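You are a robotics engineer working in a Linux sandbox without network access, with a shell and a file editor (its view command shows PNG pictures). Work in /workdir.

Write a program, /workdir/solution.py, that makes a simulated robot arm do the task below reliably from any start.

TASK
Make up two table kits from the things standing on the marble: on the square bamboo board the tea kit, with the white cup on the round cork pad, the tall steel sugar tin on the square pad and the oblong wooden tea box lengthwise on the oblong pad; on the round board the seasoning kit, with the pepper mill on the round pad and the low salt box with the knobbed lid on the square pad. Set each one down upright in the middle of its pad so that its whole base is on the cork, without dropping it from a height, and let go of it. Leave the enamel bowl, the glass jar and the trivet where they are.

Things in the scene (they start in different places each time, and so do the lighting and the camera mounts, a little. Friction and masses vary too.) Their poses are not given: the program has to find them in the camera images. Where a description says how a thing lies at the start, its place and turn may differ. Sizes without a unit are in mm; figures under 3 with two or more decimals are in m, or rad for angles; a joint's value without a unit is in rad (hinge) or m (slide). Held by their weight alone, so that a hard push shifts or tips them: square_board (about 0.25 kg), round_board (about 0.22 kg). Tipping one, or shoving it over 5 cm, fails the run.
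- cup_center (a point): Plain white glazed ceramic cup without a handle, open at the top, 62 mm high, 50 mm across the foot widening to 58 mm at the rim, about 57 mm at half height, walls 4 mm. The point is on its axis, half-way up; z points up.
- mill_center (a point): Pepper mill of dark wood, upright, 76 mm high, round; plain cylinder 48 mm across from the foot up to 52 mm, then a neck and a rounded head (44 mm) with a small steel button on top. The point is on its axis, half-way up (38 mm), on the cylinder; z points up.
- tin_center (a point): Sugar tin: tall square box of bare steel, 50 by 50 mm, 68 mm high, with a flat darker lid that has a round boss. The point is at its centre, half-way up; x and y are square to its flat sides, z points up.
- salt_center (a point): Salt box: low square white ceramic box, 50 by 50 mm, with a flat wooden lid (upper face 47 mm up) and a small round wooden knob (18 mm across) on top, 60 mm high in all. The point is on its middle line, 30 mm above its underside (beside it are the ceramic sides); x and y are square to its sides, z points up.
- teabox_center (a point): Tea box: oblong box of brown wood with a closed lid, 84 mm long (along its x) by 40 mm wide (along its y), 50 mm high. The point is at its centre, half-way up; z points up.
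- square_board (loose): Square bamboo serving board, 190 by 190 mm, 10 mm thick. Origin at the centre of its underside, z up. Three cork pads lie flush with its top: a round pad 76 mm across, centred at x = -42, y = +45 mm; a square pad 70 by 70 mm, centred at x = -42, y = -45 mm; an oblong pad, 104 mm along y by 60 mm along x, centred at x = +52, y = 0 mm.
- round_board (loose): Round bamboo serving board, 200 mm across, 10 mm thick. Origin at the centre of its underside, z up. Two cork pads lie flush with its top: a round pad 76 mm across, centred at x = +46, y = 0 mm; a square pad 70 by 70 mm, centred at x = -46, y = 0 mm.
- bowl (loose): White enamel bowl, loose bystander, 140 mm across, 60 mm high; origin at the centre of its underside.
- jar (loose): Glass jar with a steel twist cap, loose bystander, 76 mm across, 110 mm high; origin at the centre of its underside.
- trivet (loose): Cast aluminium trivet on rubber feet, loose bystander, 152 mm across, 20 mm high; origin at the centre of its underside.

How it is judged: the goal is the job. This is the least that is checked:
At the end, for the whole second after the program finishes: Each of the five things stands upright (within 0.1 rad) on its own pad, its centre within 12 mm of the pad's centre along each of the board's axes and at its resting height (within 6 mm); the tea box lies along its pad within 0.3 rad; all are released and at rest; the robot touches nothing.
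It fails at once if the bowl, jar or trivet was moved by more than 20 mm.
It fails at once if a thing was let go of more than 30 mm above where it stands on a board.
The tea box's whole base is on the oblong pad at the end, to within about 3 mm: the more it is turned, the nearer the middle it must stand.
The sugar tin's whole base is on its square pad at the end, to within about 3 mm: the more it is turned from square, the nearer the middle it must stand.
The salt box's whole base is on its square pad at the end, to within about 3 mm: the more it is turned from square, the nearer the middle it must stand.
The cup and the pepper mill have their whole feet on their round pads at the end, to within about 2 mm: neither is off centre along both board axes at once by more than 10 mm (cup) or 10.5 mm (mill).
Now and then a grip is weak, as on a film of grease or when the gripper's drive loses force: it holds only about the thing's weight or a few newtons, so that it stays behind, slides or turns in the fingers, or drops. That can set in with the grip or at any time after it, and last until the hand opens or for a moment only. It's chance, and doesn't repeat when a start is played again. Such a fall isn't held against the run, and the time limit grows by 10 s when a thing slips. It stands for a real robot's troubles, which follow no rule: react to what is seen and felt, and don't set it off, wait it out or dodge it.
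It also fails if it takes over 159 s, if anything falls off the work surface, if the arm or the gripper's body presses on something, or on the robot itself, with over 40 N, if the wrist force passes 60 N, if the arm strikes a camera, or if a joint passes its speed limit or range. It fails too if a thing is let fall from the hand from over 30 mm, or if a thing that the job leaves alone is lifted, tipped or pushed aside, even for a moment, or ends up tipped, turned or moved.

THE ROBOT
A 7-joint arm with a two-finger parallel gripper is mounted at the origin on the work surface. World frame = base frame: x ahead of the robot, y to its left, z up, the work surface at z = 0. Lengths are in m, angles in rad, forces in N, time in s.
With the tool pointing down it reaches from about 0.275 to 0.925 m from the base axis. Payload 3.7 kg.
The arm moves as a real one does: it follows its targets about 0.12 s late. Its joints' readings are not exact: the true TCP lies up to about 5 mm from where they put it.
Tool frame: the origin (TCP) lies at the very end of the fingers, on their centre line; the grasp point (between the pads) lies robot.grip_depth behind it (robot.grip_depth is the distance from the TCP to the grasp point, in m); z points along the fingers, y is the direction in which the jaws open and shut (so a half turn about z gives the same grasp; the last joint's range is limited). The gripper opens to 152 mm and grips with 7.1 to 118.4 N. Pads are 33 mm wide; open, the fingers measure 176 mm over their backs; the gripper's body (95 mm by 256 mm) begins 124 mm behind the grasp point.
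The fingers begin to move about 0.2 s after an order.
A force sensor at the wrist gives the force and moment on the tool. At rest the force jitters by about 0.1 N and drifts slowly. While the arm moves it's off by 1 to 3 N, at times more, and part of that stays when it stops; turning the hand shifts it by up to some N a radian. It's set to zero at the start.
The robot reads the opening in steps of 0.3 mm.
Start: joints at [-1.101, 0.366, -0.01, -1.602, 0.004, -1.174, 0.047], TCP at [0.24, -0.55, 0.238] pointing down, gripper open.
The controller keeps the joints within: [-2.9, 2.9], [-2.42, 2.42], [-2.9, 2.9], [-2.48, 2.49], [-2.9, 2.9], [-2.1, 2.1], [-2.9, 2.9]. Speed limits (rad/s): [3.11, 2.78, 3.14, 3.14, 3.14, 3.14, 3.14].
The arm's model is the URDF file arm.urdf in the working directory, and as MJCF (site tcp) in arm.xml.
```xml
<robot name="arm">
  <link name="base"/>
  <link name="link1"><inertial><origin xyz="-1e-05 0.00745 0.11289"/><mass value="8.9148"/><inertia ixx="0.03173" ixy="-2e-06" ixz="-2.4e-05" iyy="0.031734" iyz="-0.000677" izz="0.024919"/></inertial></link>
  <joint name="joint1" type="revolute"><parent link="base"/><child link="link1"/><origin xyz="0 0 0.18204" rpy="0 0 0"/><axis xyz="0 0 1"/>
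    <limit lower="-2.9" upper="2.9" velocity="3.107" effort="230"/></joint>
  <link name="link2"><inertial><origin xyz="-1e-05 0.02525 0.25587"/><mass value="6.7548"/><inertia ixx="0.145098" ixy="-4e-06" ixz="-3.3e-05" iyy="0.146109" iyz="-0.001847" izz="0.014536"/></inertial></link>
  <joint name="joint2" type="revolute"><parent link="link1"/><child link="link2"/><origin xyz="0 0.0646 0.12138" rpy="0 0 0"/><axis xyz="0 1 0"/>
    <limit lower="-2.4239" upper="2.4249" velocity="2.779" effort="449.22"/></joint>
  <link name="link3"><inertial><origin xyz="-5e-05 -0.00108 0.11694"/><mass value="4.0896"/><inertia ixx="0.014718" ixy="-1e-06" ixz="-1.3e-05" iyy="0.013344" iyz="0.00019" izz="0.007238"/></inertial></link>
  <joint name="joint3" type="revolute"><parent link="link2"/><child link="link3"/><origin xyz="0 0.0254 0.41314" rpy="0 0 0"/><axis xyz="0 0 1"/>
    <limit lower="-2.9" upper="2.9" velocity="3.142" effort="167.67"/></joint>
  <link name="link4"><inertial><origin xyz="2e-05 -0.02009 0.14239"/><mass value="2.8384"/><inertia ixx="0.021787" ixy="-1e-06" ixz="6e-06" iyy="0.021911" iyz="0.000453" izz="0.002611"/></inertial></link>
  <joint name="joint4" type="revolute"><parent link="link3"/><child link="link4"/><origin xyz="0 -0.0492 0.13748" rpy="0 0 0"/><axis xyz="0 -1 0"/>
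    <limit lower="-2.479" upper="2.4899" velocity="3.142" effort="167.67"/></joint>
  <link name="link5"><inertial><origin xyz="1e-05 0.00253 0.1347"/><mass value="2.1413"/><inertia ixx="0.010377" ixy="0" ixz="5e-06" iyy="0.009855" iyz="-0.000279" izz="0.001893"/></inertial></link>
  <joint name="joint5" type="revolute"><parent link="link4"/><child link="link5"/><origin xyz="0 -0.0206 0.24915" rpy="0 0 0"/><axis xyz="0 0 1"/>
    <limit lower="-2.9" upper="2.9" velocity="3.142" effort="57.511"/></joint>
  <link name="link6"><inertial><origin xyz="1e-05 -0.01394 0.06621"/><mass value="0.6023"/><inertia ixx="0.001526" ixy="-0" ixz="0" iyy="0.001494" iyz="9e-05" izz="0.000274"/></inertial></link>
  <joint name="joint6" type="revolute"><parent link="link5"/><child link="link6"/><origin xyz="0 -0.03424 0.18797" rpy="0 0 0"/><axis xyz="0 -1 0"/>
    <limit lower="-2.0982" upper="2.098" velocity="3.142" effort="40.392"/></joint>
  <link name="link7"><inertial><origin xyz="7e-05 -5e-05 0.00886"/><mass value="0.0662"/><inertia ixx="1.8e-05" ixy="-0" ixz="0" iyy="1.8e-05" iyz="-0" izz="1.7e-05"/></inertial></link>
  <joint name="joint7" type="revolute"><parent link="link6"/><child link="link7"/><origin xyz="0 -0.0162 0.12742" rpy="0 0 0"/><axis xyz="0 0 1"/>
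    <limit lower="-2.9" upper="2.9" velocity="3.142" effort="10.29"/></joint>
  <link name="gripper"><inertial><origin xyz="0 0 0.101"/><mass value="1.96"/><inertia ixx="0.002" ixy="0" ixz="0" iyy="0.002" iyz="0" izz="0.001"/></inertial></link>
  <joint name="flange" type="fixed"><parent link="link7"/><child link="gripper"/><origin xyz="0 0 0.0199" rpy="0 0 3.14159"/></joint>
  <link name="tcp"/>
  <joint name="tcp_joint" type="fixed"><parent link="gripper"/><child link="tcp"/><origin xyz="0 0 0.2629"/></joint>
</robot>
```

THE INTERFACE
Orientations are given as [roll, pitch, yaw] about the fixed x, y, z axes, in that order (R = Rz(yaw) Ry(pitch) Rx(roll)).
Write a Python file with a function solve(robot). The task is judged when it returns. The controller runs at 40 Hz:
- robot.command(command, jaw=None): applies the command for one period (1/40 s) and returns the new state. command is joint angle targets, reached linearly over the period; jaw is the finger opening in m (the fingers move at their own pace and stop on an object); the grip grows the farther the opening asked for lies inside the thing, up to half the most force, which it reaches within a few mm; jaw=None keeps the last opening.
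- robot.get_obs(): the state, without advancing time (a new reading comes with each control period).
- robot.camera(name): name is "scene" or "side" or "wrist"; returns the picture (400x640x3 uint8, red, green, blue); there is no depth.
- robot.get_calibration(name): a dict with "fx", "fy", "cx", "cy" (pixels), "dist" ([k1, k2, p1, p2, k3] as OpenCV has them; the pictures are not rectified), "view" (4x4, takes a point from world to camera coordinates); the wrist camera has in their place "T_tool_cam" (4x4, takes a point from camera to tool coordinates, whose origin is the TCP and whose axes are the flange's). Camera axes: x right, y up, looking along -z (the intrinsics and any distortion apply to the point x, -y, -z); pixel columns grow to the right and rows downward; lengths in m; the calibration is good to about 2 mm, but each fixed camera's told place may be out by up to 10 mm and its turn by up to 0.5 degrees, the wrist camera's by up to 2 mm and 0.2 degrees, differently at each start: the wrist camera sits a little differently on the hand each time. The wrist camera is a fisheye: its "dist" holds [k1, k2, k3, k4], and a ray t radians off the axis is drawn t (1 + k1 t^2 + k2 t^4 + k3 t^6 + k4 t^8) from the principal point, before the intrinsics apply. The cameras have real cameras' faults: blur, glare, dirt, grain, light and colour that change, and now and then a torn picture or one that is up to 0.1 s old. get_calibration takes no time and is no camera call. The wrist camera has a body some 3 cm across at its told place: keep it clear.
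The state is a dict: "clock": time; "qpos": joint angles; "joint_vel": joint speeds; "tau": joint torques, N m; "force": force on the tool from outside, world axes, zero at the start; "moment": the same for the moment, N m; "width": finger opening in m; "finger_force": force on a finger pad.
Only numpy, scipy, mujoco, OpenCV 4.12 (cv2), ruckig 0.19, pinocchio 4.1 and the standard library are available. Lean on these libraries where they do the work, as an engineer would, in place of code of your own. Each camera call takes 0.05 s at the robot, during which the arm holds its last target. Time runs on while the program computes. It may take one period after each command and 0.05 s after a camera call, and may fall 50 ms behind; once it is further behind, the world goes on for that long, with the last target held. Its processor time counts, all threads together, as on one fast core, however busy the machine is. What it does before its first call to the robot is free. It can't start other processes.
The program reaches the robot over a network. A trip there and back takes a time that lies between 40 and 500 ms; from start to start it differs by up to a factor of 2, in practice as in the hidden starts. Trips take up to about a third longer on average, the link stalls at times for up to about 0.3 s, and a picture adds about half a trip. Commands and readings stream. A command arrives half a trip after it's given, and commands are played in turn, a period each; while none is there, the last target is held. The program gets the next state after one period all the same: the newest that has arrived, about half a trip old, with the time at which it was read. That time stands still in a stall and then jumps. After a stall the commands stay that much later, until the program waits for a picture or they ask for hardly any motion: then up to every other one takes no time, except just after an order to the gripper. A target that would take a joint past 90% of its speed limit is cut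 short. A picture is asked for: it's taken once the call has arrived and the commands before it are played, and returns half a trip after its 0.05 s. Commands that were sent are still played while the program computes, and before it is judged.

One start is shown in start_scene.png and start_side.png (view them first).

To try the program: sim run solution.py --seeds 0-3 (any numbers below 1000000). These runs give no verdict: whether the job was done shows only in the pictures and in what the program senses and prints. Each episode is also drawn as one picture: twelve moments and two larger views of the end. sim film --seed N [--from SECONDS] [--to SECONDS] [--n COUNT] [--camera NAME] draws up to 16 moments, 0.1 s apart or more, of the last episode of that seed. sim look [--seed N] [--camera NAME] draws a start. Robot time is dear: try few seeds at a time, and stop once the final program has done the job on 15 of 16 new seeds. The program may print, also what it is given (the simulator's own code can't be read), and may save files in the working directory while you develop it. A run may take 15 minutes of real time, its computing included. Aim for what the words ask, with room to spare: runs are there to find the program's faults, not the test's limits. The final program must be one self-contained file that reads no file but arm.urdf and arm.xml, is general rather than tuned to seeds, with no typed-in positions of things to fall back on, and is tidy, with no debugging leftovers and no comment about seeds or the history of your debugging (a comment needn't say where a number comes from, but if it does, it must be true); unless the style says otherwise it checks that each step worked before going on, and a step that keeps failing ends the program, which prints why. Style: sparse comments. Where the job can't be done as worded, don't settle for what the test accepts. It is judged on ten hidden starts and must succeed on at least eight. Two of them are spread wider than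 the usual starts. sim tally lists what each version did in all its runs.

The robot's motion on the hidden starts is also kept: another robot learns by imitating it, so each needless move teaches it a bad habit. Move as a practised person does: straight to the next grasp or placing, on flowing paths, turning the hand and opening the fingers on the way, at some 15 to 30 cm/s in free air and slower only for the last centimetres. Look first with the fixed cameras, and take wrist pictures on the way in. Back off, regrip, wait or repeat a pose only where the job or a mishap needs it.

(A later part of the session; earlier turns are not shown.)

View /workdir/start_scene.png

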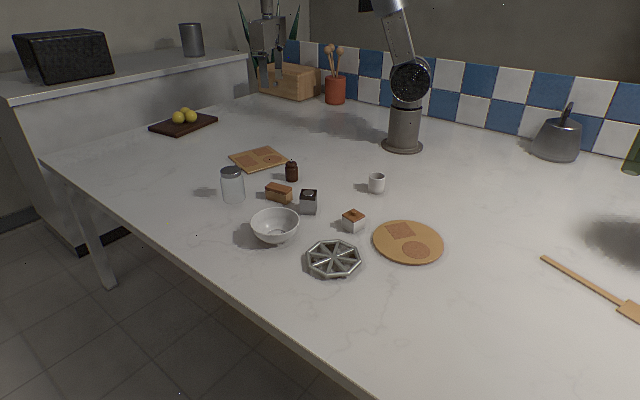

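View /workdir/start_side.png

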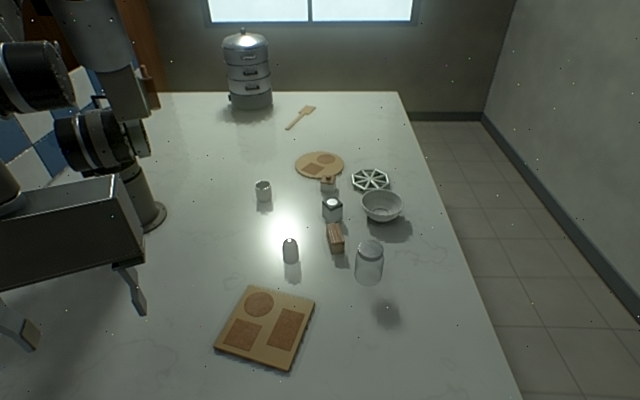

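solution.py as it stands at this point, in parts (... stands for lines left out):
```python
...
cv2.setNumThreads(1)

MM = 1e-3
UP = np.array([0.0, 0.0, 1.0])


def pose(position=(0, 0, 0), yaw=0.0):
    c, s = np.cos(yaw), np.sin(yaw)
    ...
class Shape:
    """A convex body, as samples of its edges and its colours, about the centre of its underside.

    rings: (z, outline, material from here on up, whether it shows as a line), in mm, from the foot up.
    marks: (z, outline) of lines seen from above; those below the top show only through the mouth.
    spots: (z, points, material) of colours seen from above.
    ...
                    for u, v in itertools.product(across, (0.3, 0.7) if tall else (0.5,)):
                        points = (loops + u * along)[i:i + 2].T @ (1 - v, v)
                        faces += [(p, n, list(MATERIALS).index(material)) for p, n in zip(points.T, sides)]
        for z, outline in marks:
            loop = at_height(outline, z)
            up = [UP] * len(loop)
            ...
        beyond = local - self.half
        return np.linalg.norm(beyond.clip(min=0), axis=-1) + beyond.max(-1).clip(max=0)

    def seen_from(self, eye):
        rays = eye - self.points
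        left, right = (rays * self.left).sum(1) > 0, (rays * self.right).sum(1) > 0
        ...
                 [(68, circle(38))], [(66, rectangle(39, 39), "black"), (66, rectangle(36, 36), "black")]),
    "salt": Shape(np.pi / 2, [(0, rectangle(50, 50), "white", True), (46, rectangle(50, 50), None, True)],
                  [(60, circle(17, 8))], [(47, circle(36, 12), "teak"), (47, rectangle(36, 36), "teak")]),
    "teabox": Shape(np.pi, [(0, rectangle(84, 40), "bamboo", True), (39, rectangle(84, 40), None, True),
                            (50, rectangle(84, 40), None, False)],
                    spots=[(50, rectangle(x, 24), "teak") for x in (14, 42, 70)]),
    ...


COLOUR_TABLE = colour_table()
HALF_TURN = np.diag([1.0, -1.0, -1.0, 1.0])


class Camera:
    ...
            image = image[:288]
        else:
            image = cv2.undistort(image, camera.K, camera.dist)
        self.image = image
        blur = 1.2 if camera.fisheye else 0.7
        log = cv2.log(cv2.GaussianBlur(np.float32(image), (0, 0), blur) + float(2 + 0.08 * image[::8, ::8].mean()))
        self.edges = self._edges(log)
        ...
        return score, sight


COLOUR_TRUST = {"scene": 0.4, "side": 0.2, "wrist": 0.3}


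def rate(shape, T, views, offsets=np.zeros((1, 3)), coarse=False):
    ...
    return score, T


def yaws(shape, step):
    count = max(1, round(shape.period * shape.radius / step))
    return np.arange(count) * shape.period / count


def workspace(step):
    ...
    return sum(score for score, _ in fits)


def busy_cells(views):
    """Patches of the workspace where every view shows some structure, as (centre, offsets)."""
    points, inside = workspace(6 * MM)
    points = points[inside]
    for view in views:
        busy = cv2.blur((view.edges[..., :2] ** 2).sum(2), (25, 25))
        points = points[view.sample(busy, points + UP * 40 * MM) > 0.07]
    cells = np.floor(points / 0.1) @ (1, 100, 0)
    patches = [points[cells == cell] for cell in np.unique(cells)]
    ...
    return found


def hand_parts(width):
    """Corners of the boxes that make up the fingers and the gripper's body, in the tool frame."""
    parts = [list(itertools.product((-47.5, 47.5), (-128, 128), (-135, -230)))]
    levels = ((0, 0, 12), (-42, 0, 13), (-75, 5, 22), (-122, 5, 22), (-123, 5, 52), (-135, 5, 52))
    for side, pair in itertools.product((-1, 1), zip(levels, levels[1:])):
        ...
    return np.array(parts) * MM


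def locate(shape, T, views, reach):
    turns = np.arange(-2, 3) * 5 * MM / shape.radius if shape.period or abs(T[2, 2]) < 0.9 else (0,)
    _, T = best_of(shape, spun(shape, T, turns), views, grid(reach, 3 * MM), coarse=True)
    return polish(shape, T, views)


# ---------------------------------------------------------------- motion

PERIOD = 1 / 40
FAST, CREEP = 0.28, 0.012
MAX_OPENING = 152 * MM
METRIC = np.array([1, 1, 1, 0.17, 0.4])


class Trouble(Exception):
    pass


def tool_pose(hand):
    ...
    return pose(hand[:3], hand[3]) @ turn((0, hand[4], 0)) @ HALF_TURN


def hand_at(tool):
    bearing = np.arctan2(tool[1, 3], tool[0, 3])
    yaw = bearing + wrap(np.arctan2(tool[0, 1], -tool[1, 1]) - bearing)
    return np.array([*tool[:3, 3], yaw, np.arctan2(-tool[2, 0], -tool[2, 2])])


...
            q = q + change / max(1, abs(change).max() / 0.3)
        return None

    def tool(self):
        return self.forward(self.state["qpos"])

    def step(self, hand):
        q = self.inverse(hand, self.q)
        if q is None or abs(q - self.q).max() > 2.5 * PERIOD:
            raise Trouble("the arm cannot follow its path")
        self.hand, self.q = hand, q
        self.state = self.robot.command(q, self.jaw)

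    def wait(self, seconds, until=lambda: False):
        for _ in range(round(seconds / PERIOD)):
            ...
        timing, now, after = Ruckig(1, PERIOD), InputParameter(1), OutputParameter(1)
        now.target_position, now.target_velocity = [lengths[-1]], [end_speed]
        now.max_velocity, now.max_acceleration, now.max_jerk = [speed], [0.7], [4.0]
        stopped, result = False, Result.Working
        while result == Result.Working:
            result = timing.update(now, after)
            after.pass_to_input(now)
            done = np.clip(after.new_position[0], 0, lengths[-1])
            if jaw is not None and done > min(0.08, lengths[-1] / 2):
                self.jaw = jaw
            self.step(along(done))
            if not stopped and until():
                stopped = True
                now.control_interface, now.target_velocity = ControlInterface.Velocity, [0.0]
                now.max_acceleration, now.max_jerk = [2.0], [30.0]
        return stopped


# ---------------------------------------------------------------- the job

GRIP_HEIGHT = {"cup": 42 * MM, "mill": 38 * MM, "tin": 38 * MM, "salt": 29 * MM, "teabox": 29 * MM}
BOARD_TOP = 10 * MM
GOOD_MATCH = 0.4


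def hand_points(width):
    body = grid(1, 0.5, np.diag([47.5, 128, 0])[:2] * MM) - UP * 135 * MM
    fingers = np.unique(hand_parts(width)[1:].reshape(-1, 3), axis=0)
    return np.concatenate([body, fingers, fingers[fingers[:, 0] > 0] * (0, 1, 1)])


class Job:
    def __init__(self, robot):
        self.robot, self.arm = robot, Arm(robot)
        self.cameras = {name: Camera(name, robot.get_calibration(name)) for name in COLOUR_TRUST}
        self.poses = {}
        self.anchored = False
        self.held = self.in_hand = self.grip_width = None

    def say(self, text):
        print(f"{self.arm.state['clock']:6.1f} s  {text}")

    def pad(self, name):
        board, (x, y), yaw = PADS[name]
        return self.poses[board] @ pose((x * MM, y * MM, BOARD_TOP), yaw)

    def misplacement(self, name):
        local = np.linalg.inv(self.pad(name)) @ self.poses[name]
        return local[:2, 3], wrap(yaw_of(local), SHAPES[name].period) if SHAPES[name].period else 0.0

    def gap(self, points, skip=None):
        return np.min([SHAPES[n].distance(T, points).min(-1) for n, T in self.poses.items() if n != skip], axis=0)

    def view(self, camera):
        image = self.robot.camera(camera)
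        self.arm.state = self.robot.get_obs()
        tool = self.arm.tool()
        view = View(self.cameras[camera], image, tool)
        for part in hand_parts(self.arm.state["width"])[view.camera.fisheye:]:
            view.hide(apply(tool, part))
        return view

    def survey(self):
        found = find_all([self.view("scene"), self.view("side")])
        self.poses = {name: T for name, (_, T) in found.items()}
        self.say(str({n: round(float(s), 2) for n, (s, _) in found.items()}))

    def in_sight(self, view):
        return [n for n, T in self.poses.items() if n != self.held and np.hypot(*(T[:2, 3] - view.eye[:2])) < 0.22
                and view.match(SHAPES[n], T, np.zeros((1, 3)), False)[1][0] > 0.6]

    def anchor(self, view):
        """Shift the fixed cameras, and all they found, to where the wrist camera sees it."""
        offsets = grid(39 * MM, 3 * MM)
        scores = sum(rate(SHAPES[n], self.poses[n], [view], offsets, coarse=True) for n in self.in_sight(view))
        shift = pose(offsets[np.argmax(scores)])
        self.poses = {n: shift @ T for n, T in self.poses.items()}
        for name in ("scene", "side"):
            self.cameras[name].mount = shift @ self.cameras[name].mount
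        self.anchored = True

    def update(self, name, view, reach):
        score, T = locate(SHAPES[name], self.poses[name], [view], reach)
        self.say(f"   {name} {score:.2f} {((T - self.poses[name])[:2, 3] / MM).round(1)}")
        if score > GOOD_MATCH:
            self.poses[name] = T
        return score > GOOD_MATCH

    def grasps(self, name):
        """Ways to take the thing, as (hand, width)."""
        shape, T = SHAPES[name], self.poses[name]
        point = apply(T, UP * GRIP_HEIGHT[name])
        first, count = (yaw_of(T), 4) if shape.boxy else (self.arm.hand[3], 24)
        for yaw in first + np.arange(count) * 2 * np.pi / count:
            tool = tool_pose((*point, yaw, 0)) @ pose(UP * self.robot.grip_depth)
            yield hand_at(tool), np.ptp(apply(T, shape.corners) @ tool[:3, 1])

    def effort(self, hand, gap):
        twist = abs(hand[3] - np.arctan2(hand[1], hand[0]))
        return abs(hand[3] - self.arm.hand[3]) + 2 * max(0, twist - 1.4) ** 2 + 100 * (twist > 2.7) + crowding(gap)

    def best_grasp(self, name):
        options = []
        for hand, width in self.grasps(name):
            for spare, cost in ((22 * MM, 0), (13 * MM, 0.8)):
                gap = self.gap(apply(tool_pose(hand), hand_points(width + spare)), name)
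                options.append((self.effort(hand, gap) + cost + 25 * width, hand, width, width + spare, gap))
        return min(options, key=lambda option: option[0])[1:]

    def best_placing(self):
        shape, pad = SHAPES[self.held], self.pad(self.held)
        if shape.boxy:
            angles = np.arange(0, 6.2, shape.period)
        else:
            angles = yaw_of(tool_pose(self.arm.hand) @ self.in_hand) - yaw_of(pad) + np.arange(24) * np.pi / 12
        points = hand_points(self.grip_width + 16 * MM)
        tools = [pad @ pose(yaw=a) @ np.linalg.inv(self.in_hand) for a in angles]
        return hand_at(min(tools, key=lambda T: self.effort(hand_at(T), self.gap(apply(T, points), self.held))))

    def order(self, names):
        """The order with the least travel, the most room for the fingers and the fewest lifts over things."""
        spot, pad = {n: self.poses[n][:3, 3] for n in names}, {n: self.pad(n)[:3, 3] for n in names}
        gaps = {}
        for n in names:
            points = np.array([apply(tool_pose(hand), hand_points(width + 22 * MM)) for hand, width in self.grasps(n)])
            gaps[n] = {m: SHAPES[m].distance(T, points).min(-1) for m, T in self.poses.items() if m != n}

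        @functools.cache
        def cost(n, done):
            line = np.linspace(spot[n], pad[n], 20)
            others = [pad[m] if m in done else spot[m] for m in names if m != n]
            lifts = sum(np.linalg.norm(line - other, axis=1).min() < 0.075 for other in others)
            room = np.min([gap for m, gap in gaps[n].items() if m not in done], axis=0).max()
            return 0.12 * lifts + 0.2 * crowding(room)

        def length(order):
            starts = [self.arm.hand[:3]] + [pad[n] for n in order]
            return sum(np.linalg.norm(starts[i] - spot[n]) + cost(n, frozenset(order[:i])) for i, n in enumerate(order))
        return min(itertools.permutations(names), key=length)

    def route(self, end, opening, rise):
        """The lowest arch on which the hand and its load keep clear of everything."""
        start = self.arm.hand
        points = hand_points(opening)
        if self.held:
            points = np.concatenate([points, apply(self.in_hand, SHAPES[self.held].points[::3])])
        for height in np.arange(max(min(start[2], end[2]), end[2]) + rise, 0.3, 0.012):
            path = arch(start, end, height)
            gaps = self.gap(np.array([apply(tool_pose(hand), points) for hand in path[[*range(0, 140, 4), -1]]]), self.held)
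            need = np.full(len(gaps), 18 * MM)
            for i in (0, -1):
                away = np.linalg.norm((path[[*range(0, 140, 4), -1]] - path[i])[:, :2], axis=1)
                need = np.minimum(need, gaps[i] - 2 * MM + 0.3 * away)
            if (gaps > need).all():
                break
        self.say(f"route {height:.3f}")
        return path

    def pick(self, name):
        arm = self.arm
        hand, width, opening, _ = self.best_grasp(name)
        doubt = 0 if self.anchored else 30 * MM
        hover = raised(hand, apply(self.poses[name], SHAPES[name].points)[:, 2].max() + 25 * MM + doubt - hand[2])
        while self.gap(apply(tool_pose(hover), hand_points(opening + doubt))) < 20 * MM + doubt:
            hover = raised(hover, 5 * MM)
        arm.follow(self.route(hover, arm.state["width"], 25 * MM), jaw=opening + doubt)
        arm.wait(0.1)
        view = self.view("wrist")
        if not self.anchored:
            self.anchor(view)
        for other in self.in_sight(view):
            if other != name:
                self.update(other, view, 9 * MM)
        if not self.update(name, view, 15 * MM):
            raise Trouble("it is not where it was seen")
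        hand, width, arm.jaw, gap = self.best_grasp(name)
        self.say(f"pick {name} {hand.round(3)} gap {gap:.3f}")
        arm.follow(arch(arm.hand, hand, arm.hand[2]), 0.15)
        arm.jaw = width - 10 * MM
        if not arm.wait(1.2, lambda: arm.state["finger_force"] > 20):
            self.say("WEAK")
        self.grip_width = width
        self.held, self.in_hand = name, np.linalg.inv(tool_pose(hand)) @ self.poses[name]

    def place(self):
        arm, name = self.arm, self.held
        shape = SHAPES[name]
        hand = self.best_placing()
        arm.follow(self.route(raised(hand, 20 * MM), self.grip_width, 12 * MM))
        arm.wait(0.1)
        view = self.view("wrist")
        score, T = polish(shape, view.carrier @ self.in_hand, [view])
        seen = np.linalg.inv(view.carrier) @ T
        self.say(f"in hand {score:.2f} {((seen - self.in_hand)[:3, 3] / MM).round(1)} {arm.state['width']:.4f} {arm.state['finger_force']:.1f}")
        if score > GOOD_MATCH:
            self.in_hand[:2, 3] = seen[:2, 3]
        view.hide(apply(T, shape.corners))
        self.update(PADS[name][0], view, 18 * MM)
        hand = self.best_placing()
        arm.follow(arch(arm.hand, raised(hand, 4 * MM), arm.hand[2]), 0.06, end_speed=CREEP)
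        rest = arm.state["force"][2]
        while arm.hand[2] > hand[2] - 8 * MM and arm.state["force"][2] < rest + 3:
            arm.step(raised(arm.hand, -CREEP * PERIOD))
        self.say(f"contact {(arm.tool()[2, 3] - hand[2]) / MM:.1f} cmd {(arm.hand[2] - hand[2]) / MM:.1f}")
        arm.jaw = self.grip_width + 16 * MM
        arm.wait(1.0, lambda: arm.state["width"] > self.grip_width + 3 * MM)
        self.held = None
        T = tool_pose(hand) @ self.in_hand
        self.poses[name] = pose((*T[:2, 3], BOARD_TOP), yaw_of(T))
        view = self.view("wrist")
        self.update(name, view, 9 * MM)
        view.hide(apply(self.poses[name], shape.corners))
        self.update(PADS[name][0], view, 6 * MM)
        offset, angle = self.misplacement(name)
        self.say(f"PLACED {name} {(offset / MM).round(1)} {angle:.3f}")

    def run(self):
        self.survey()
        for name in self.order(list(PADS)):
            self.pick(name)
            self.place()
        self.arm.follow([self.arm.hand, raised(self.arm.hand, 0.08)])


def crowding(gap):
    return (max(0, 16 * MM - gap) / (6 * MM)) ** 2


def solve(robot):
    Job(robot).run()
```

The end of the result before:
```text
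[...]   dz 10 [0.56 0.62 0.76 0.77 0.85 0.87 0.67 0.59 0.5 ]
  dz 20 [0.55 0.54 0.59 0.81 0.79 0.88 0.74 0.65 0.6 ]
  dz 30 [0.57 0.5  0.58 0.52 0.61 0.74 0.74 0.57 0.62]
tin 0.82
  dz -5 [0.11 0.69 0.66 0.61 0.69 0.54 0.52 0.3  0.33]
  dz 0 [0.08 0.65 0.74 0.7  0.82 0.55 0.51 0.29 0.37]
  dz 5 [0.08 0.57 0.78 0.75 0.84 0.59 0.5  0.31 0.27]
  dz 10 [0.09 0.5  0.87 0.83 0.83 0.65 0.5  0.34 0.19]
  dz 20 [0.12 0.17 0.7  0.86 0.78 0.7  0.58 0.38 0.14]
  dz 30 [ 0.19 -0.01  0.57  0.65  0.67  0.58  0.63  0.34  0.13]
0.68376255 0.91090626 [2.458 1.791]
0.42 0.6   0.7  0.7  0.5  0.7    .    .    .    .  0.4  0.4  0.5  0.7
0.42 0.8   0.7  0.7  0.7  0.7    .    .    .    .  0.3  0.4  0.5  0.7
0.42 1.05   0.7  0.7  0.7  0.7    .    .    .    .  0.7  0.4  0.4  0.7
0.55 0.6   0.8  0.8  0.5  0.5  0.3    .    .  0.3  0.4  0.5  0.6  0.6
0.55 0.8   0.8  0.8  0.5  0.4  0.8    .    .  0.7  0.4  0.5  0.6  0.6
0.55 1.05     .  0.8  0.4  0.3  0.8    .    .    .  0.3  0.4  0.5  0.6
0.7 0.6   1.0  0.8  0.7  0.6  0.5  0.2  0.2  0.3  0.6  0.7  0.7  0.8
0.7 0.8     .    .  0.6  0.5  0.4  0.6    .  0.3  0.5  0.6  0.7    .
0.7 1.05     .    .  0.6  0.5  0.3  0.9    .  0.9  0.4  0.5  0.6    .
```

```bash
cd /workdir; python3 - <<'E'
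v=open('vis.py').read(); j=open('job.py').read()
v=v[:v.index('\n\ndef hand_parts')]
v='''"""Make up the tea kit and the seasoning kit.

Shape models are matched to the fixed cameras' pictures to find everything, and to a wrist
picture just above each grasp and each pad. Things are set down by touch and then checked.
"""
import collections
'''+v
v=v.replace('''COLOUR_TRUST = {"scene": 0.4, "side": 0.2, "wrist": 0.3}


''','').replace('''HALF_TURN = np.diag([1.0, -1.0, -1.0, 1.0])
''','''COLOUR_TRUST = {"scene": 0.4, "side": 0.2, "wrist": 0.3}
''').replace('''UP = np.array([0.0, 0.0, 1.0])
''','''UP = np.array([0.0, 0.0, 1.0])
HALF_TURN = np.diag([1.0, -1.0, -1.0, 1.0])
''')
v=v.replace("        self.image = image\n","")
v=v.replace('(39, rectangle(84, 40), None, True)','(39, rectangle(84, 40), "teak", True)')
v=v.replace('''        for z, outline in marks:''','''        if rings[0][2]:
            faces += [(p, -UP, list(MATERIALS).index(rings[0][2])) for p in at_height(circle(28, 12), 0)]
        for z, outline in marks:''')
v=v.replace('''    rings: (z,''','''    period: the turn after which it looks the same, or 0 if any will do.
    rings: (z,''')
v=v.replace('''def yaws(shape, step):
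    count = max(1, round(shape.period * shape.radius / step))
    return np.arange(count) * shape.period / count
''','''def locate(shape, T, views, reach):
    turns = (0,) if not shape.period and upright(T) else np.arange(-2, 3) * 5 * MM / shape.radius
    _, T = best_of(shape, spun(shape, T, turns), views, grid(reach, 3 * MM), coarse=True)
    return polish(shape, T, views)


def yaws(shape, step):
    count = max(1, round(shape.period * shape.radius / step))
    return np.arange(count) * shape.period / count
''')
v=v.replace('''def wrap(''','''def upright(T):
    return T[2, 2] > 0.95


def wrap(''')
v=v.replace('''    def seen_from(''','''    def settle(self, T, spot):
        """The shift that brings the body from T to rest with its centre over the spot."""
        return spot - np.append(apply(T, self.centre)[:2], apply(T, self.corners)[:, 2].min())

    def seen_from(''')
v+='''

def find_fallen(shape, views, cells, ground):
    """The best match among all the ways a thing can come to rest. ground(point) is the spot below a point."""
    on_side = turn((0, np.pi / 2, 0))
    sides = [on_side, on_side @ pose(yaw=np.pi / 2)] if shape.period == np.pi else [on_side]
    families = [[pose(yaw=a) @ side for a in np.arange(16) * np.pi / 8] for side in sides]
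    families += [[pose(yaw=a) @ end for a in yaws(shape, 14 * MM)] for end in (np.eye(4), HALF_TURN)]
    fits = []
    for family in families:
        rough = [best_of(shape, [pose(shape.settle(T, ground(centre))) @ T for T in family], views, offsets, True)
                 for centre, offsets in cells]
        for _, T in sorted(rough, key=lambda fit: -fit[0])[:3]:
            T = pose(shape.settle(T, ground(apply(T, shape.centre)))) @ T
            fits += [locate(shape, S, views, 12 * MM) for S in spun(shape, T, (0, np.pi))]
    return max(fits, key=lambda fit: fit[0] + 0.02 * fit[1][2, 2], default=(0, None))
'''
m=j[:j.index('# ---------------------------------------------------------------- the job')]
m=m.replace('''class Trouble(Exception):
    pass
''','''class Failure(Exception):
    """The job cannot go on."""


class Setback(Exception):
    """A step did not work, and may be tried again."""


class Bump(Setback):
    """The hand met something on its way."""


def hand_parts(width):
    """Corners of the blocks that make up the fingers and the gripper's body, in the tool frame."""
    parts = [list(itertools.product((-47.5, 47.5), (y, y + 32), (-135, -230))) for y in range(-128, 128, 32)]
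    levels = ((0, 0, 12), (-42, 0, 13), (-75, 5, 22), (-122, 5, 22), (-123, 5, 52), (-135, 5, 52))
    for side, pair in itertools.product((-1, 1), itertools.pairwise(levels)):
        parts.append([(x, side * (width / MM / 2 + y), z) for z, *ys in pair for y in ys for x in (-16.5, 16.5)])
    return np.array(parts) * MM


@functools.cache
def hand_points(width):
    corners = hand_parts(width).reshape(-1, 3)
    corners = corners[corners[:, 2] > -0.2]
    return np.unique(np.concatenate([corners, corners * (0, 1, 1)]), axis=0)
''').replace('raise Trouble(','raise Failure(').replace("FAST, CREEP = 0.28, 0.012","FAST, CREEP = 0.28, 0.011\nBUMP_FORCE = 15.0")
m=m.replace('''def hand_at(tool):
    bearing = np.arctan2(tool[1, 3], tool[0, 3])
    yaw = bearing + wrap(np.arctan2(tool[0, 1], -tool[1, 1]) - bearing)
''','''def bearing(point):
    return np.arctan2(point[1], point[0])


def hand_at(tool):
    yaw = bearing(tool[:, 3]) + wrap(np.arctan2(tool[0, 1], -tool[1, 1]) - bearing(tool[:, 3]))
''')
m=m.replace('''    def tool(self):''','''    def can_reach(self, hand):
        q = self.q
        count = 2 + int(np.linalg.norm((hand - self.hand) * METRIC) / 0.03)
        for between in np.linspace(self.hand, hand, count):
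            q, before = self.inverse(between, q), q
            if q is None or abs(q - before).max() > 0.5:
                return False
        return True

    def tool(self):''')
m=m.replace('''        if q is None or abs(q - self.q).max() > 2.5 * PERIOD:
            raise Failure("the arm cannot follow its path")
        self.hand, self.q = hand, q
        self.state = self.robot.command(q, self.jaw)
''','''        if q is None or abs(q - self.q).max() > 0.5:
            raise Failure("the arm cannot follow its path")
        periods = 1 + int(abs(q - self.q).max() / (JOINT_SPEED * PERIOD))
        for target in np.linspace(self.q, q, periods + 1)[1:]:
            self.state = self.robot.command(target, self.jaw)
        self.hand, self.q = hand, q
''').replace("BUMP_FORCE = 15.0","JOINT_SPEED = 2.0\nBUMP_FORCE, TOUCH_FORCE = 15.0, 3.0")
m=m.replace('''        stopped, result = False, Result.Working
''','''        stopped, result, rest = False, Result.Working, np.array(self.state["force"])
''').replace('''            self.step(along(done))
''','''            self.step(along(done))
            if np.linalg.norm(self.state["force"] - rest) > BUMP_FORCE:
                self.step(hand_at(self.tool()))
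                self.wait(0.3)
                raise Bump("the hand met something")
''').replace('''        return stopped
''','''        return stopped

    def touch_down(self, lowest):
        """Creep down until the load is borne. The target stays near the readings, in case they stall."""
        rest = self.state["force"][2]
        for _ in range(round(6 / PERIOD)):
            if self.state["force"][2] > rest + TOUCH_FORCE:
                self.step(raised(self.hand, 1.5 * MM))
                return True
            if self.hand[2] < lowest:
                break
            ahead = self.tool()[2, 3] - self.hand[2]
            self.step(raised(self.hand, -CREEP * PERIOD if ahead < 3.5 * MM else 0))
        return False
''')
job='''# ---------------------------------------------------------------- the job

GRIP_HEIGHT = {"cup": 42 * MM, "mill": 38 * MM, "tin": 38 * MM, "salt": 29 * MM, "teabox": 29 * MM}
FIXED_CAMERAS = ("scene", "side")
BOARD_TOP = 10 * MM
GOOD_MATCH = 0.4
MAX_TILT = 1.1
MAX_TRIES = 6


def crowding(gap):
    return (max(0, 16 * MM - gap) / (6 * MM)) ** 2


class Job:
    def __init__(self, robot):
        self.robot, self.arm = robot, Arm(robot)
        self.cameras = {name: Camera(name, robot.get_calibration(name)) for name in (*FIXED_CAMERAS, "wrist")}
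        self.poses = {}
        self.anchored = False
        self.lost = set()
        self.held = self.in_hand = self.grip_width = None

    def say(self, text):
        print(f"{self.arm.state['clock']:5.1f} s  {text}")

    # What is known

    def pad(self, name):
        board, (x, y), yaw = PADS[name]
        return self.poses[board] @ pose((x * MM, y * MM, BOARD_TOP), yaw)

    def ground(self, point):
        spot = point * (1, 1, 0)
        return spot + UP * BOARD_TOP * any(SHAPES[n].distance(self.poses[n], spot) < MM for n in BOARDS)

    def misplacement(self, name):
        local, period = np.linalg.inv(self.pad(name)) @ self.poses[name], SHAPES[name].period
        return local[:2, 3], wrap(yaw_of(local), period) if period else 0.0

    def done(self, name):
        offset, angle = self.misplacement(name)
        stray = abs(offset).max() + abs(angle) * SHAPES[name].half[0]
        return name not in self.lost and upright(self.poses[name]) and stray < 8 * MM

    def gaps(self, points, skip):
        """Distance from a cloud of points to each thing; bystanders get a wider berth."""
        return {n: SHAPES[n].distance(T, points).min(-1) - 5 * MM * (n in BYSTANDERS)
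                for n, T in self.poses.items() if n != skip}

    def dropped(self):
        return self.arm.state["width"] < self.grip_width - 7 * MM and self.arm.state["finger_force"] < 2

    # Looking

    def view(self, camera):
        image = self.robot.camera(camera)
        self.arm.state = self.robot.get_obs()
        tool = self.arm.tool()
        view = View(self.cameras[camera], image, tool)
        for part in hand_parts(self.arm.state["width"]):
            view.hide(apply(tool, part))
        return view

    def survey(self):
        for _ in range(3):
            found = find_all([self.view(camera) for camera in FIXED_CAMERAS])
            unclear = [n for n, (score, _) in found.items() if score < (0.5 if n in BOARDS else 0.22)]
            if not unclear:
                self.poses = {n: T for n, (_, T) in found.items()}
                return
            self.cameras.update({n: Camera(n, self.robot.get_calibration(n)) for n in FIXED_CAMERAS})
        raise Failure(f"cannot make out: {', '.join(unclear)}")

    def in_sight(self, view):
        return [n for n, T in self.poses.items() if n not in self.lost and np.hypot(*(T[:2, 3] - view.eye[:2])) < 0.22
                and view.match(SHAPES[n], T, np.zeros((1, 3)), False)[1][0] > 0.6]

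    def anchor(self, view):
        """Shift the fixed cameras, and all they found, to where the wrist camera sees it."""
        offsets = grid(39 * MM, 3 * MM)
        scores = [rate(SHAPES[n], self.poses[n], [view], offsets, coarse=True) for n in self.in_sight(view)]
        if not scores or np.mean(scores, axis=0).max() < 0.3:
            return
        shift = pose(offsets[np.mean(scores, axis=0).argmax()])
        self.poses = {n: shift @ T for n, T in self.poses.items()}
        for name in FIXED_CAMERAS:
            self.cameras[name].mount = shift @ self.cameras[name].mount
        self.anchored = True

    def update(self, name, view, reach):
        shape = SHAPES[name]
        near = polish(shape, self.poses[name], [view], (0.7 * MM, 0.4 * MM))
        far = locate(shape, self.poses[name], [view], reach)
        score, T = far if far[0] > near[0] + 0.05 else near
        self.say(f"   {name} {near[0]:.2f} {far[0]:.2f} {((T - self.poses[name])[:2, 3] / MM).round(1)}")  # DEV
        if score > GOOD_MATCH:
            self.poses[name] = T
        return score > GOOD_MATCH

    def search(self, name, wrist):
        """Find a thing that has gone astray, and any that it has knocked, with all three cameras."""
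        views = [wrist, *(self.view(camera) for camera in FIXED_CAMERAS)]
        around = self.poses[name][:3, 3]
        knocked = [n for n in PADS if n != name and np.linalg.norm(self.poses[n][:3, 3] - around) < 0.15
                   and polish(SHAPES[n], self.poses[n], views)[0] < GOOD_MATCH + 0.05]
        cells = busy_cells(views[1:], any)
        nearby = [cell for cell in cells if np.linalg.norm(cell[0] - around) < 0.2]
        for n, view in itertools.product(self.poses.keys() - {name, *knocked, *BOARDS}, views):
            view.hide(apply(self.poses[n], SHAPES[n].corners))
        for n in (name, *knocked):
            score, T = find_fallen(SHAPES[n], views, nearby, self.ground)
            if score < GOOD_MATCH + 0.05:
                score, T = find_fallen(SHAPES[n], views, cells, self.ground)
            self.say(f"   search {n} {score:.2f} {T[:3, 3].round(3)} {T[:3, 2].round(2)} {T[:3, 0].round(2)}")  # DEV
            if score < GOOD_MATCH - 0.08:
                self.lost.add(n)
                continue
            self.poses[n] = T
            self.lost.discard(n)
            for view in views[1:]:
                view.hide(apply(T, SHAPES[n].corners))
        if name in self.lost:
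            raise Setback("it is nowhere to be seen")

    def check_board(self, wrist, fixed):
        """Place the board by the wrist picture, and shift the fixed cameras to agree."""
        board = PADS[self.held][0]
        if not self.update(board, wrist, 18 * MM) and not self.update(board, self.view("wrist"), 45 * MM):
            raise Setback("its board is not where it was seen")
        for view in fixed:
            score, T = locate(SHAPES[board], self.poses[board], [view], 12 * MM)
            if score > GOOD_MATCH:
                view.camera.mount = pose((self.poses[board] - T)[:3, 3]) @ view.camera.mount
                view.place()

    def check_hold(self, wrist, fixed):
        """See how the thing sits in the fingers. Returns whether it has slid or turned."""
        shape, tool, views = SHAPES[self.held], wrist.carrier, [wrist, *fixed]
        _, T = polish(shape, tool @ self.in_hand, [wrist], (0.6 * MM, 0.3 * MM))
        expected = pose((T - tool @ self.in_hand)[:3, 3]) @ tool @ self.in_hand
        frame = np.array([np.cross(UP, tool[:3, 1]), UP, tool[:3, 1]])
        firm, _ = best_of(shape, [expected], views, grid(3 * MM, MM, frame[:2]))
        turned = spun(shape, expected, np.linspace(-1.5, 1.5, 21), frame[2])
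        _, T = best_of(shape, turned, views, grid(21 * MM, 3 * MM, frame[:2]) - UP * 18 * MM, coarse=True)
        loose, T = polish(shape, T, views, (1.5 * MM, 0.7 * MM), frame)
        self.say(f"   hold {firm:.2f} {loose:.2f} {((apply(T, shape.centre) - apply(expected, shape.centre)) / MM).round(1)} {np.arccos(T[2, 2].clip(-1, 1)):.2f} w {self.arm.state['width']:.4f} ff {self.arm.state['finger_force']:.0f}")  # DEV
        slipped = loose > max(firm + 0.06, GOOD_MATCH)
        self.in_hand = np.linalg.inv(tool) @ (T if slipped else expected)
        return slipped

    # Planning

    def grasps(self, name):
        """Ways to take a thing, as (hand, width). For a toppled one the hand leans, so that it can right it."""
        shape, T = SHAPES[name], self.poses[name]
        if abs(T[2, 2]) < 0.5:
            ways = [(bearing(T[:, 2]) + half * np.pi, lean * (1 - 2 * half))
                    for half in (0, 1) for lean in (0.8, 0.55, 0)]
        else:
            first, count = (yaw_of(T), 4) if shape.boxy else (self.arm.hand[3], 24)
            ways = itertools.product(first + np.arange(count) * 2 * np.pi / count, (0,) if upright(T) else (-0.8, 0.8))
        for yaw, tilt in ways:
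            tool = tool_pose((*apply(T, UP * GRIP_HEIGHT[name]), yaw, tilt)) @ pose(UP * self.robot.grip_depth)
            corners = apply(T, shape.corners)
            tool[2, 3] = max(tool[2, 3], corners[:, 2].min() + 7 * MM + 16.5 * MM * abs(np.sin(tilt)))
            yield hand_at(tool), round(np.ptp(corners @ tool[:3, 1]), 3)

    def effort(self, hand, points, name):
        twist = abs(hand[3] - bearing(hand))
        gap = min(self.gaps(apply(tool_pose(hand), points), name).values())
        return abs(hand[3] - self.arm.hand[3]) + 2 * max(0, twist - 1.4) ** 2 + crowding(gap), gap

    def cheapest(self, options):
        """Of (cost, gap, hand, ...), the best that has room and is within reach, less its cost and gap."""
        for _, gap, hand, *rest in sorted(options, key=lambda option: option[0]):
            if gap > -2 * MM and self.arm.can_reach(hand):
                return hand, *rest
        return None

    def best_grasp(self, name):
        options = []
        for hand, width in self.grasps(name):
            for spare, penalty in ((24 * MM, 0), (13 * MM, 0.8)):
                cost, gap = self.effort(hand, hand_points(width + spare), name)
                options.append((cost + penalty + 25 * width - 10 * abs(hand[4]), gap, hand, width, width + spare))
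        if best := self.cheapest(options):
            return best
        raise Setback("there is no room to grasp it")

    def placings(self, spot, angles, tilt):
        shape, load = SHAPES[self.held], apply(self.in_hand, SHAPES[self.held].corners)
        for yaw in angles:
            tool = tool_pose((0, 0, 0, yaw, tilt))
            tool = pose(shape.settle(tool @ self.in_hand, spot)) @ tool
            room = min(gap for n, gap in self.gaps(apply(tool, load), self.held).items() if n not in BOARDS)
            for spare, penalty in ((26 * MM, 0), (16 * MM, 0.8)):
                cost, gap = self.effort(hand_at(tool), hand_points(self.grip_width + spare), self.held)
                yield cost + penalty, min(gap, room), hand_at(tool), self.grip_width + spare

    def best_placing(self):
        """(hand, opening, whether on the pad). What cannot go there in this grip goes on free marble first."""
        shape, pad = SHAPES[self.held], self.pad(self.held)
        axis = (HALF_TURN @ self.in_hand)[:3, 2]
        tilt = -np.arctan2(axis[0], axis[2])
        angles = self.arm.hand[3] + np.arange(24) * np.pi / 12
        if abs(tilt) < MAX_TILT:
            square = yaw_of(pad) - yaw_of(tool_pose((0, 0, 0, 0, tilt)) @ self.in_hand)
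            fitting = square + np.arange(0, 6.2, shape.period) if shape.boxy else angles
            if best := self.cheapest(self.placings(pad[:3, 3], fitting, tilt)):
                return *best, True
        spots, inside = workspace(0.03)
        spots = spots[inside & (abs(np.hypot(*spots[:, :2].T) - 0.53) < 0.12)]
        room = np.min(list(self.gaps(spots[:, None], self.held).values()), axis=0)
        for spot in spots[np.argsort(np.linalg.norm(spots - self.arm.hand[:3], axis=1) - 8 * room.clip(max=0.1))[:5]]:
            if abs(tilt) < MAX_TILT:
                options = self.placings(spot, angles, tilt)
            else:
                top_outward = bearing(spot) + np.pi * (tilt > 0) + np.linspace(-1.2, 1.2, 9)
                options = self.placings(spot, top_outward, tilt - np.copysign(np.pi / 2, tilt))
            if best := self.cheapest(options):
                return *best, False
        raise Setback("there is no room to set it down")

    def next_thing(self, names):
        """First in the order with the least travel, the most room for the fingers and the fewest lifts."""
        spot, pad = {n: self.poses[n][:3, 3] for n in names}, {n: self.pad(n)[:3, 3] for n in names}
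        gaps = {n: self.gaps(np.array([apply(tool_pose(hand), hand_points(width + 24 * MM))
                                       for hand, width in self.grasps(n)]), n) for n in names}

        @functools.cache
        def cost(n, gone):
            line = np.linspace(spot[n], pad[n], 20)
            others = [pad[m] if m in gone else spot[m] for m in names if m != n]
            lifts = sum(np.linalg.norm(line - other, axis=1).min() < 0.075 for other in others)
            room = np.min([gap for m, gap in gaps[n].items() if m not in gone], axis=0).max()
            return 0.12 * lifts + 0.2 * crowding(room)

        def length(order):
            starts = [self.arm.hand[:3]] + [pad[n] for n in order]
            return sum(np.linalg.norm(starts[i] - spot[n]) + cost(n, frozenset(order[:i])) for i, n in enumerate(order))

        return min(itertools.permutations(names), key=length)[0]

    def route(self, end, lowest, opening=None, margin=20 * MM):
        """The lowest arch on which the hand and its load keep clear of everything."""
        if self.held:
            load = apply(self.in_hand, SHAPES[self.held].points[::3])
            clouds = [np.concatenate([hand_points(self.grip_width), load])] * 2
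        else:
            clouds = [hand_points(self.arm.jaw), hand_points(opening or self.arm.jaw)]
        routes = []
        for height in lowest + np.arange(0, 0.15, 0.012):
            path = arch(self.arm.hand, end, height)
            hands = path[np.linspace(0, len(path) - 1, 30).astype(int)]
            swept = np.array([apply(tool_pose(hand), clouds[2 * i // len(hands)]) for i, hand in enumerate(hands)])
            gaps = np.array(list(self.gaps(swept, self.held).values()))
            need = margin
            for i in (0, -1):
                away = np.linalg.norm((hands - hands[i])[:, :2], axis=1)
                need = np.minimum(need, gaps[:, [i]] - 2 * MM + 0.3 * away)
            short = max(0, (need - gaps).max())
            routes.append((height + 20 * short, path))
            if not short:
                break
        self.say(f"   route {lowest:.3f} {min(routes, key=lambda r: r[0])[1][:, 2].max():.3f} short {short:.3f}")  # DEV
        return min(routes, key=lambda option: option[0])[1]

    # Acting

    def approach(self, name):
        shape, T = SHAPES[name], self.poses[name]
        if name in self.lost:
            hover = np.array([*apply(T, shape.centre)[:2], 0.14, self.arm.hand[3], 0])
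            opening, pause = MAX_OPENING, 0.3
        else:
            hand, _, opening = self.best_grasp(name)
            doubt = 0 if self.anchored else 30 * MM
            hover = raised(hand, apply(T, shape.points)[:, 2].max() + 25 * MM + doubt - hand[2])
            opening, pause = opening + doubt, 0.1
            while min(self.gaps(apply(tool_pose(hover), hand_points(opening)), None).values()) < 20 * MM + doubt:
                hover = raised(hover, 5 * MM)
        self.arm.follow(self.route(hover, hover[2] + 25 * MM * (name not in self.lost), opening), jaw=opening)
        self.arm.wait(pause)

    def inspect(self, name):
        """Come to hover over a thing, and fix its pose and its neighbours' from there."""
        for _ in range(4):
            self.approach(name)
            view = self.view("wrist")
            if not self.anchored:
                self.anchor(view)
            for other in self.in_sight(view):
                if other != name and not (other in PADS and self.done(other) and not self.lost):
                    self.update(other, view, 9 * MM)
            before = self.poses[name]
            if name not in self.lost and (self.update(name, view, 15 * MM)
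                                          or self.update(name, self.view("wrist"), 24 * MM)):
                rolling = not upright(before) and np.linalg.norm((self.poses[name] - before)[:3, 3]) > 8 * MM
                if not rolling:
                    return
            else:
                self.search(name, view)
                T = self.poses[name]
                below = upright(T) and np.linalg.norm(T[:2, 3] - self.arm.hand[:2]) < 60 * MM
                if below and self.update(name, view, 6 * MM):
                    return
        raise Setback("it cannot be made out from above")

    def pick(self, name):
        arm = self.arm
        hand, width, opening = self.best_grasp(name)
        self.say(f"   pick {name} {hand.round(3)} open {opening:.3f} gap {self.effort(hand, hand_points(opening), name)[1]:.3f}")  # DEV
        arm.jaw = opening
        arm.follow(self.route(hand, arm.hand[2]), 0.16)
        arm.jaw = width - 10 * MM
        firm = arm.wait(1.0, lambda: arm.state["finger_force"] > 25 and arm.state["width"] < width + 3 * MM)
        if not firm or arm.state["width"] < width - 6 * MM:
            problem = f"poor grip: {arm.state['finger_force']:.0f} N at {arm.state['width'] / MM:.0f} mm"
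            self.release(opening)
            raise Setback(problem)
        self.held, self.grip_width = name, width
        self.in_hand = np.linalg.inv(tool_pose((*arm.tool()[:3, 3], *hand[3:]))) @ self.poses[name]
        self.in_hand[1, 3] = 0

    def release(self, opening):
        self.arm.jaw = opening
        parted = min(self.arm.state["width"] + 3 * MM, opening - 2 * MM)
        if not self.arm.wait(2.0, lambda: self.arm.state["width"] > parted):
            raise Failure("the fingers do not open")
        self.held = None

    def carry(self, path, speed=FAST, end_speed=0.0):
        last_held = self.arm.tool()

        def gone():
            nonlocal last_held
            last_held = self.arm.tool()
            return self.dropped()

        if self.dropped() or self.arm.follow(path, speed, gone, end_speed=end_speed):
            name, self.held = self.held, None
            self.poses[name] = pose(self.ground(last_held[:3, 3]), yaw_of(last_held @ self.in_hand))
            self.lost.add(name)
            raise Setback("it slipped out of the fingers")

    def place(self, margin):
        arm, name, shape = self.arm, self.held, SHAPES[self.held]
        hand, opening, on_pad = self.best_placing()
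        self.carry(self.route(raised(hand, 32 * MM), hand[2] + 50 * MM, margin=margin))
        lowest, slipped = hand[2], False
        if on_pad:
            nearer = min(FIXED_CAMERAS, key=lambda n: np.linalg.norm(self.cameras[n].mount[:3, 3] - hand[:3]))
            fixed, wrist = [self.view(nearer)], self.view("wrist")
            self.check_board(wrist, fixed)
            slipped = not self.dropped() and self.check_hold(wrist, fixed)
            if slipped:
                self.say(f"{name}: it has shifted in the fingers")
            hand, opening, on_pad = self.best_placing()
        try:
            self.carry(self.route(raised(hand, (8 if slipped else 3) * MM), arm.hand[2]), 0.09, CREEP)
            felt = arm.touch_down(min(lowest, hand[2]) - 6 * MM)
        except Bump:
            felt = False
        self.say(f"   contact {felt} {(arm.tool()[2, 3] - hand[2]) / MM:.1f} {hand.round(3)}")  # DEV
        self.release(opening)
        self.poses[name] = tool_pose(hand) @ self.in_hand
        if slipped or not felt or not on_pad or abs(hand[4]) > 0.2:
            self.lost.add(name)
            return
        view = self.view("wrist")
        if not self.update(name, view, 9 * MM):
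            self.lost.add(name)
            raise Setback("it is not where it was set down")
        view.hide(apply(self.poses[name], shape.corners))
        self.update(PADS[name][0], view, 6 * MM)

    def deliver(self, name):
        problem, margin = "it does not come to stand on its pad", 20 * MM
        for _ in range(MAX_TRIES):
            try:
                if not self.held:
                    self.inspect(name)
                    if not self.done(name):
                        self.pick(name)
                if self.held:
                    self.place(margin)
            except Setback as setback:
                problem = str(setback)
                margin += 20 * MM * isinstance(setback, Bump)
                self.say(f"{name}: {problem}")
                continue
            if self.done(name):
                (x, y), angle = self.misplacement(name)
                self.say(f"{name}: on its pad, off by {x / MM:.1f}, {y / MM:.1f} mm and {angle:.2f} rad")
                return
        raise Failure(f"{name}: {problem}, after {MAX_TRIES} tries")

    def withdraw(self):
        if not self.held and self.arm.hand[2] < 0.1:
            self.arm.follow([self.arm.hand, raised(self.arm.hand, 0.12 - self.arm.hand[2])])

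    def run(self):
        self.survey()
        while names := [name for name in PADS if not self.done(name)]:
            self.deliver(self.next_thing(names))
        self.withdraw()
        self.say("both kits are made up")


def solve(robot):
    job = Job(robot)
    try:
        job.run()
    except (Failure, Setback) as reason:
        job.say(f"stopping: {reason}")
'''
job=job.replace('''        if score > GOOD_MATCH:
            self.poses[name] = T
        return score > GOOD_MATCH
''','''        if score < GOOD_MATCH:
            return False
        riders = [n for n in PADS if PADS[n][0] == name and n != self.held and self.done(n)]
        for n in riders:
            self.poses[n] = T @ np.linalg.inv(self.poses[name]) @ self.poses[n]
        self.poses[name] = T
        return True
''').replace('''        view = self.view("wrist")
        if not self.update(name, view, 9 * MM):
            self.lost.add(name)
            raise Setback("it is not where it was set down")
        view.hide(apply(self.poses[name], shape.corners))
        self.update(PADS[name][0], view, 6 * MM)
''','''        view, placed = self.view("wrist"), self.poses[name]
        self.update(PADS[name][0], view, 6 * MM)
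        self.poses[name] = pose((arm.tool()[:3, 3] - hand[:3]) * (1, 1, 0)) @ placed
        if not self.update(name, view, 9 * MM):
            self.lost.add(name)
            raise Setback("it is not where it was set down")
''').replace("arm, name, shape = self.arm, self.held, SHAPES[self.held]","arm, name = self.arm, self.held")
v=v.replace('''def busy_cells(views):
    """Patches of the workspace where every view shows some structure, as (centre, offsets)."""
    points, inside = workspace(6 * MM)
    points = points[inside]
    for view in views:
        busy = cv2.blur((view.edges[..., :2] ** 2).sum(2), (25, 25))
''','''def busy_cells(views):
    """Patches of the workspace where no view shows bare marble, as (centre, offsets)."""
    points, inside = workspace(6 * MM)
    points = points[inside]
    for view in views:
        busy = cv2.blur((view.edges[..., :2] ** 2).sum(2) + 0.2 * (1 - view.edges[..., 2]), (25, 25))
''')
job=job.replace("busy_cells(views[1:], any)","busy_cells(views[1:])")
open('work.py','w').write(v+m+job)
E
cat > go.sh <<'E'
#!/bin/bash
grep -v '# DEV$' work.py > solution.py; cat work.py $EXTRA rec.py > trial.py
for s in "$@"; do sim run trial.py --seeds $s > data/out$s.txt; mv data/new_*.pkl data/r$s.pkl; grep -E "${F:-.}" data/out$s.txt; done
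E
./go.sh 1; F='seed|peaks|:|hold|contact|pick|search|Error|line' ./go.sh 2 3
```

```text
seed 1: stopped at 0.28 s: the program stopped with an error, or used up its computing time (0.28 s)
  peaks (forces smoothed over 0.04 s; joint_speed as a share of its limit): {'wrist_N': 0.03, 'joint_speed': 0.0}
  printed:
    Traceback (most recent call last):
      File "/workdir/trial.py", line 1051, in solve
        try: _solve(r)
             ~~~~~~^^^
      File "/workdir/trial.py", line 1035, in solve
        job.run()
        ~~~~~~~^^
      File "/workdir/trial.py", line 1027, in run
        self.deliver(self.next_thing(names))
        ~~~~~~~~~~~~^^^^^^^^^^^^^^^^^^^^^^^^
      File "/workdir/trial.py", line 1004, in deliver
        self.inspect(name)
        ~~~~~~~~~~~~^^^^^^
      File "/workdir/trial.py", line 910, in inspect
        self.approach(name)
        ~~~~~~~~~~~~~^^^^^^
      File "/workdir/trial.py", line 904, in approach
        self.arm.follow(self.route(hover, hover[2] + 25 * MM * (name not in self.lost), opening), jaw=opening)
                        ~~~~~~~~~~^^^^^^^^^^^^^^^^^^^^^^^^^^^^^^^^^^^^^^^^^^^^^^^^^^^^^^^^^^^^^^
      File "/workdir/trial.py", line 877, in route
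        swept = np.array([apply(tool_pose(hand), clouds[2 * i // len(hands)]) for i, hand in enumerate(hands)])
    ValueError: setting an array element with a sequence. The requested array has an inhomogeneous shape after 1 dimensions. The detected shape was (30,) + inhomogeneous part.
1 run
seed 2: stopped at 0.24 s: the program stopped with an error, or used up its computing time (0.24 s)
  peaks (forces smoothed over 0.04 s; joint_speed as a share of its limit): {'wrist_N': 0.03, 'joint_speed': 0.0}
  printed:
    Traceback (most recent call last):
      File "/workdir/trial.py", line 1051, in solve
        try: _solve(r)
      File "/workdir/trial.py", line 1035, in solve
      File "/workdir/trial.py", line 1027, in run
      File "/workdir/trial.py", line 1004, in deliver
      File "/workdir/trial.py", line 910, in inspect
      File "/workdir/trial.py", line 904, in approach
      File "/workdir/trial.py", line 877, in route
    ValueError: setting an array element with a sequence. The requested array has an inhomogeneous shape after 1 dimensions. The detected shape was (30,) + inhomogeneous part.
seed 3: stopped at 0.23 s: the program stopped with an error, or used up its computing time (0.23 s)
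  peaks (forces smoothed over 0.04 s; joint_speed as a share of its limit): {'wrist_N': 0.03, 'joint_speed': 0.0}
  printed:
    Traceback (most recent call last):
      File "/workdir/trial.py", line 1051, in solve
        try: _solve(r)
      File "/workdir/trial.py", line 1035, in solve
      File "/workdir/trial.py", line 1027, in run
      File "/workdir/trial.py", line 1004, in deliver
      File "/workdir/trial.py", line 910, in inspect
      File "/workdir/trial.py", line 904, in approach
      File "/workdir/trial.py", line 877, in route
    ValueError: setting an array element with a sequence. The requested array has an inhomogeneous shape after 1 dimensions. The detected shape was (30,) + inhomogeneous part.
```

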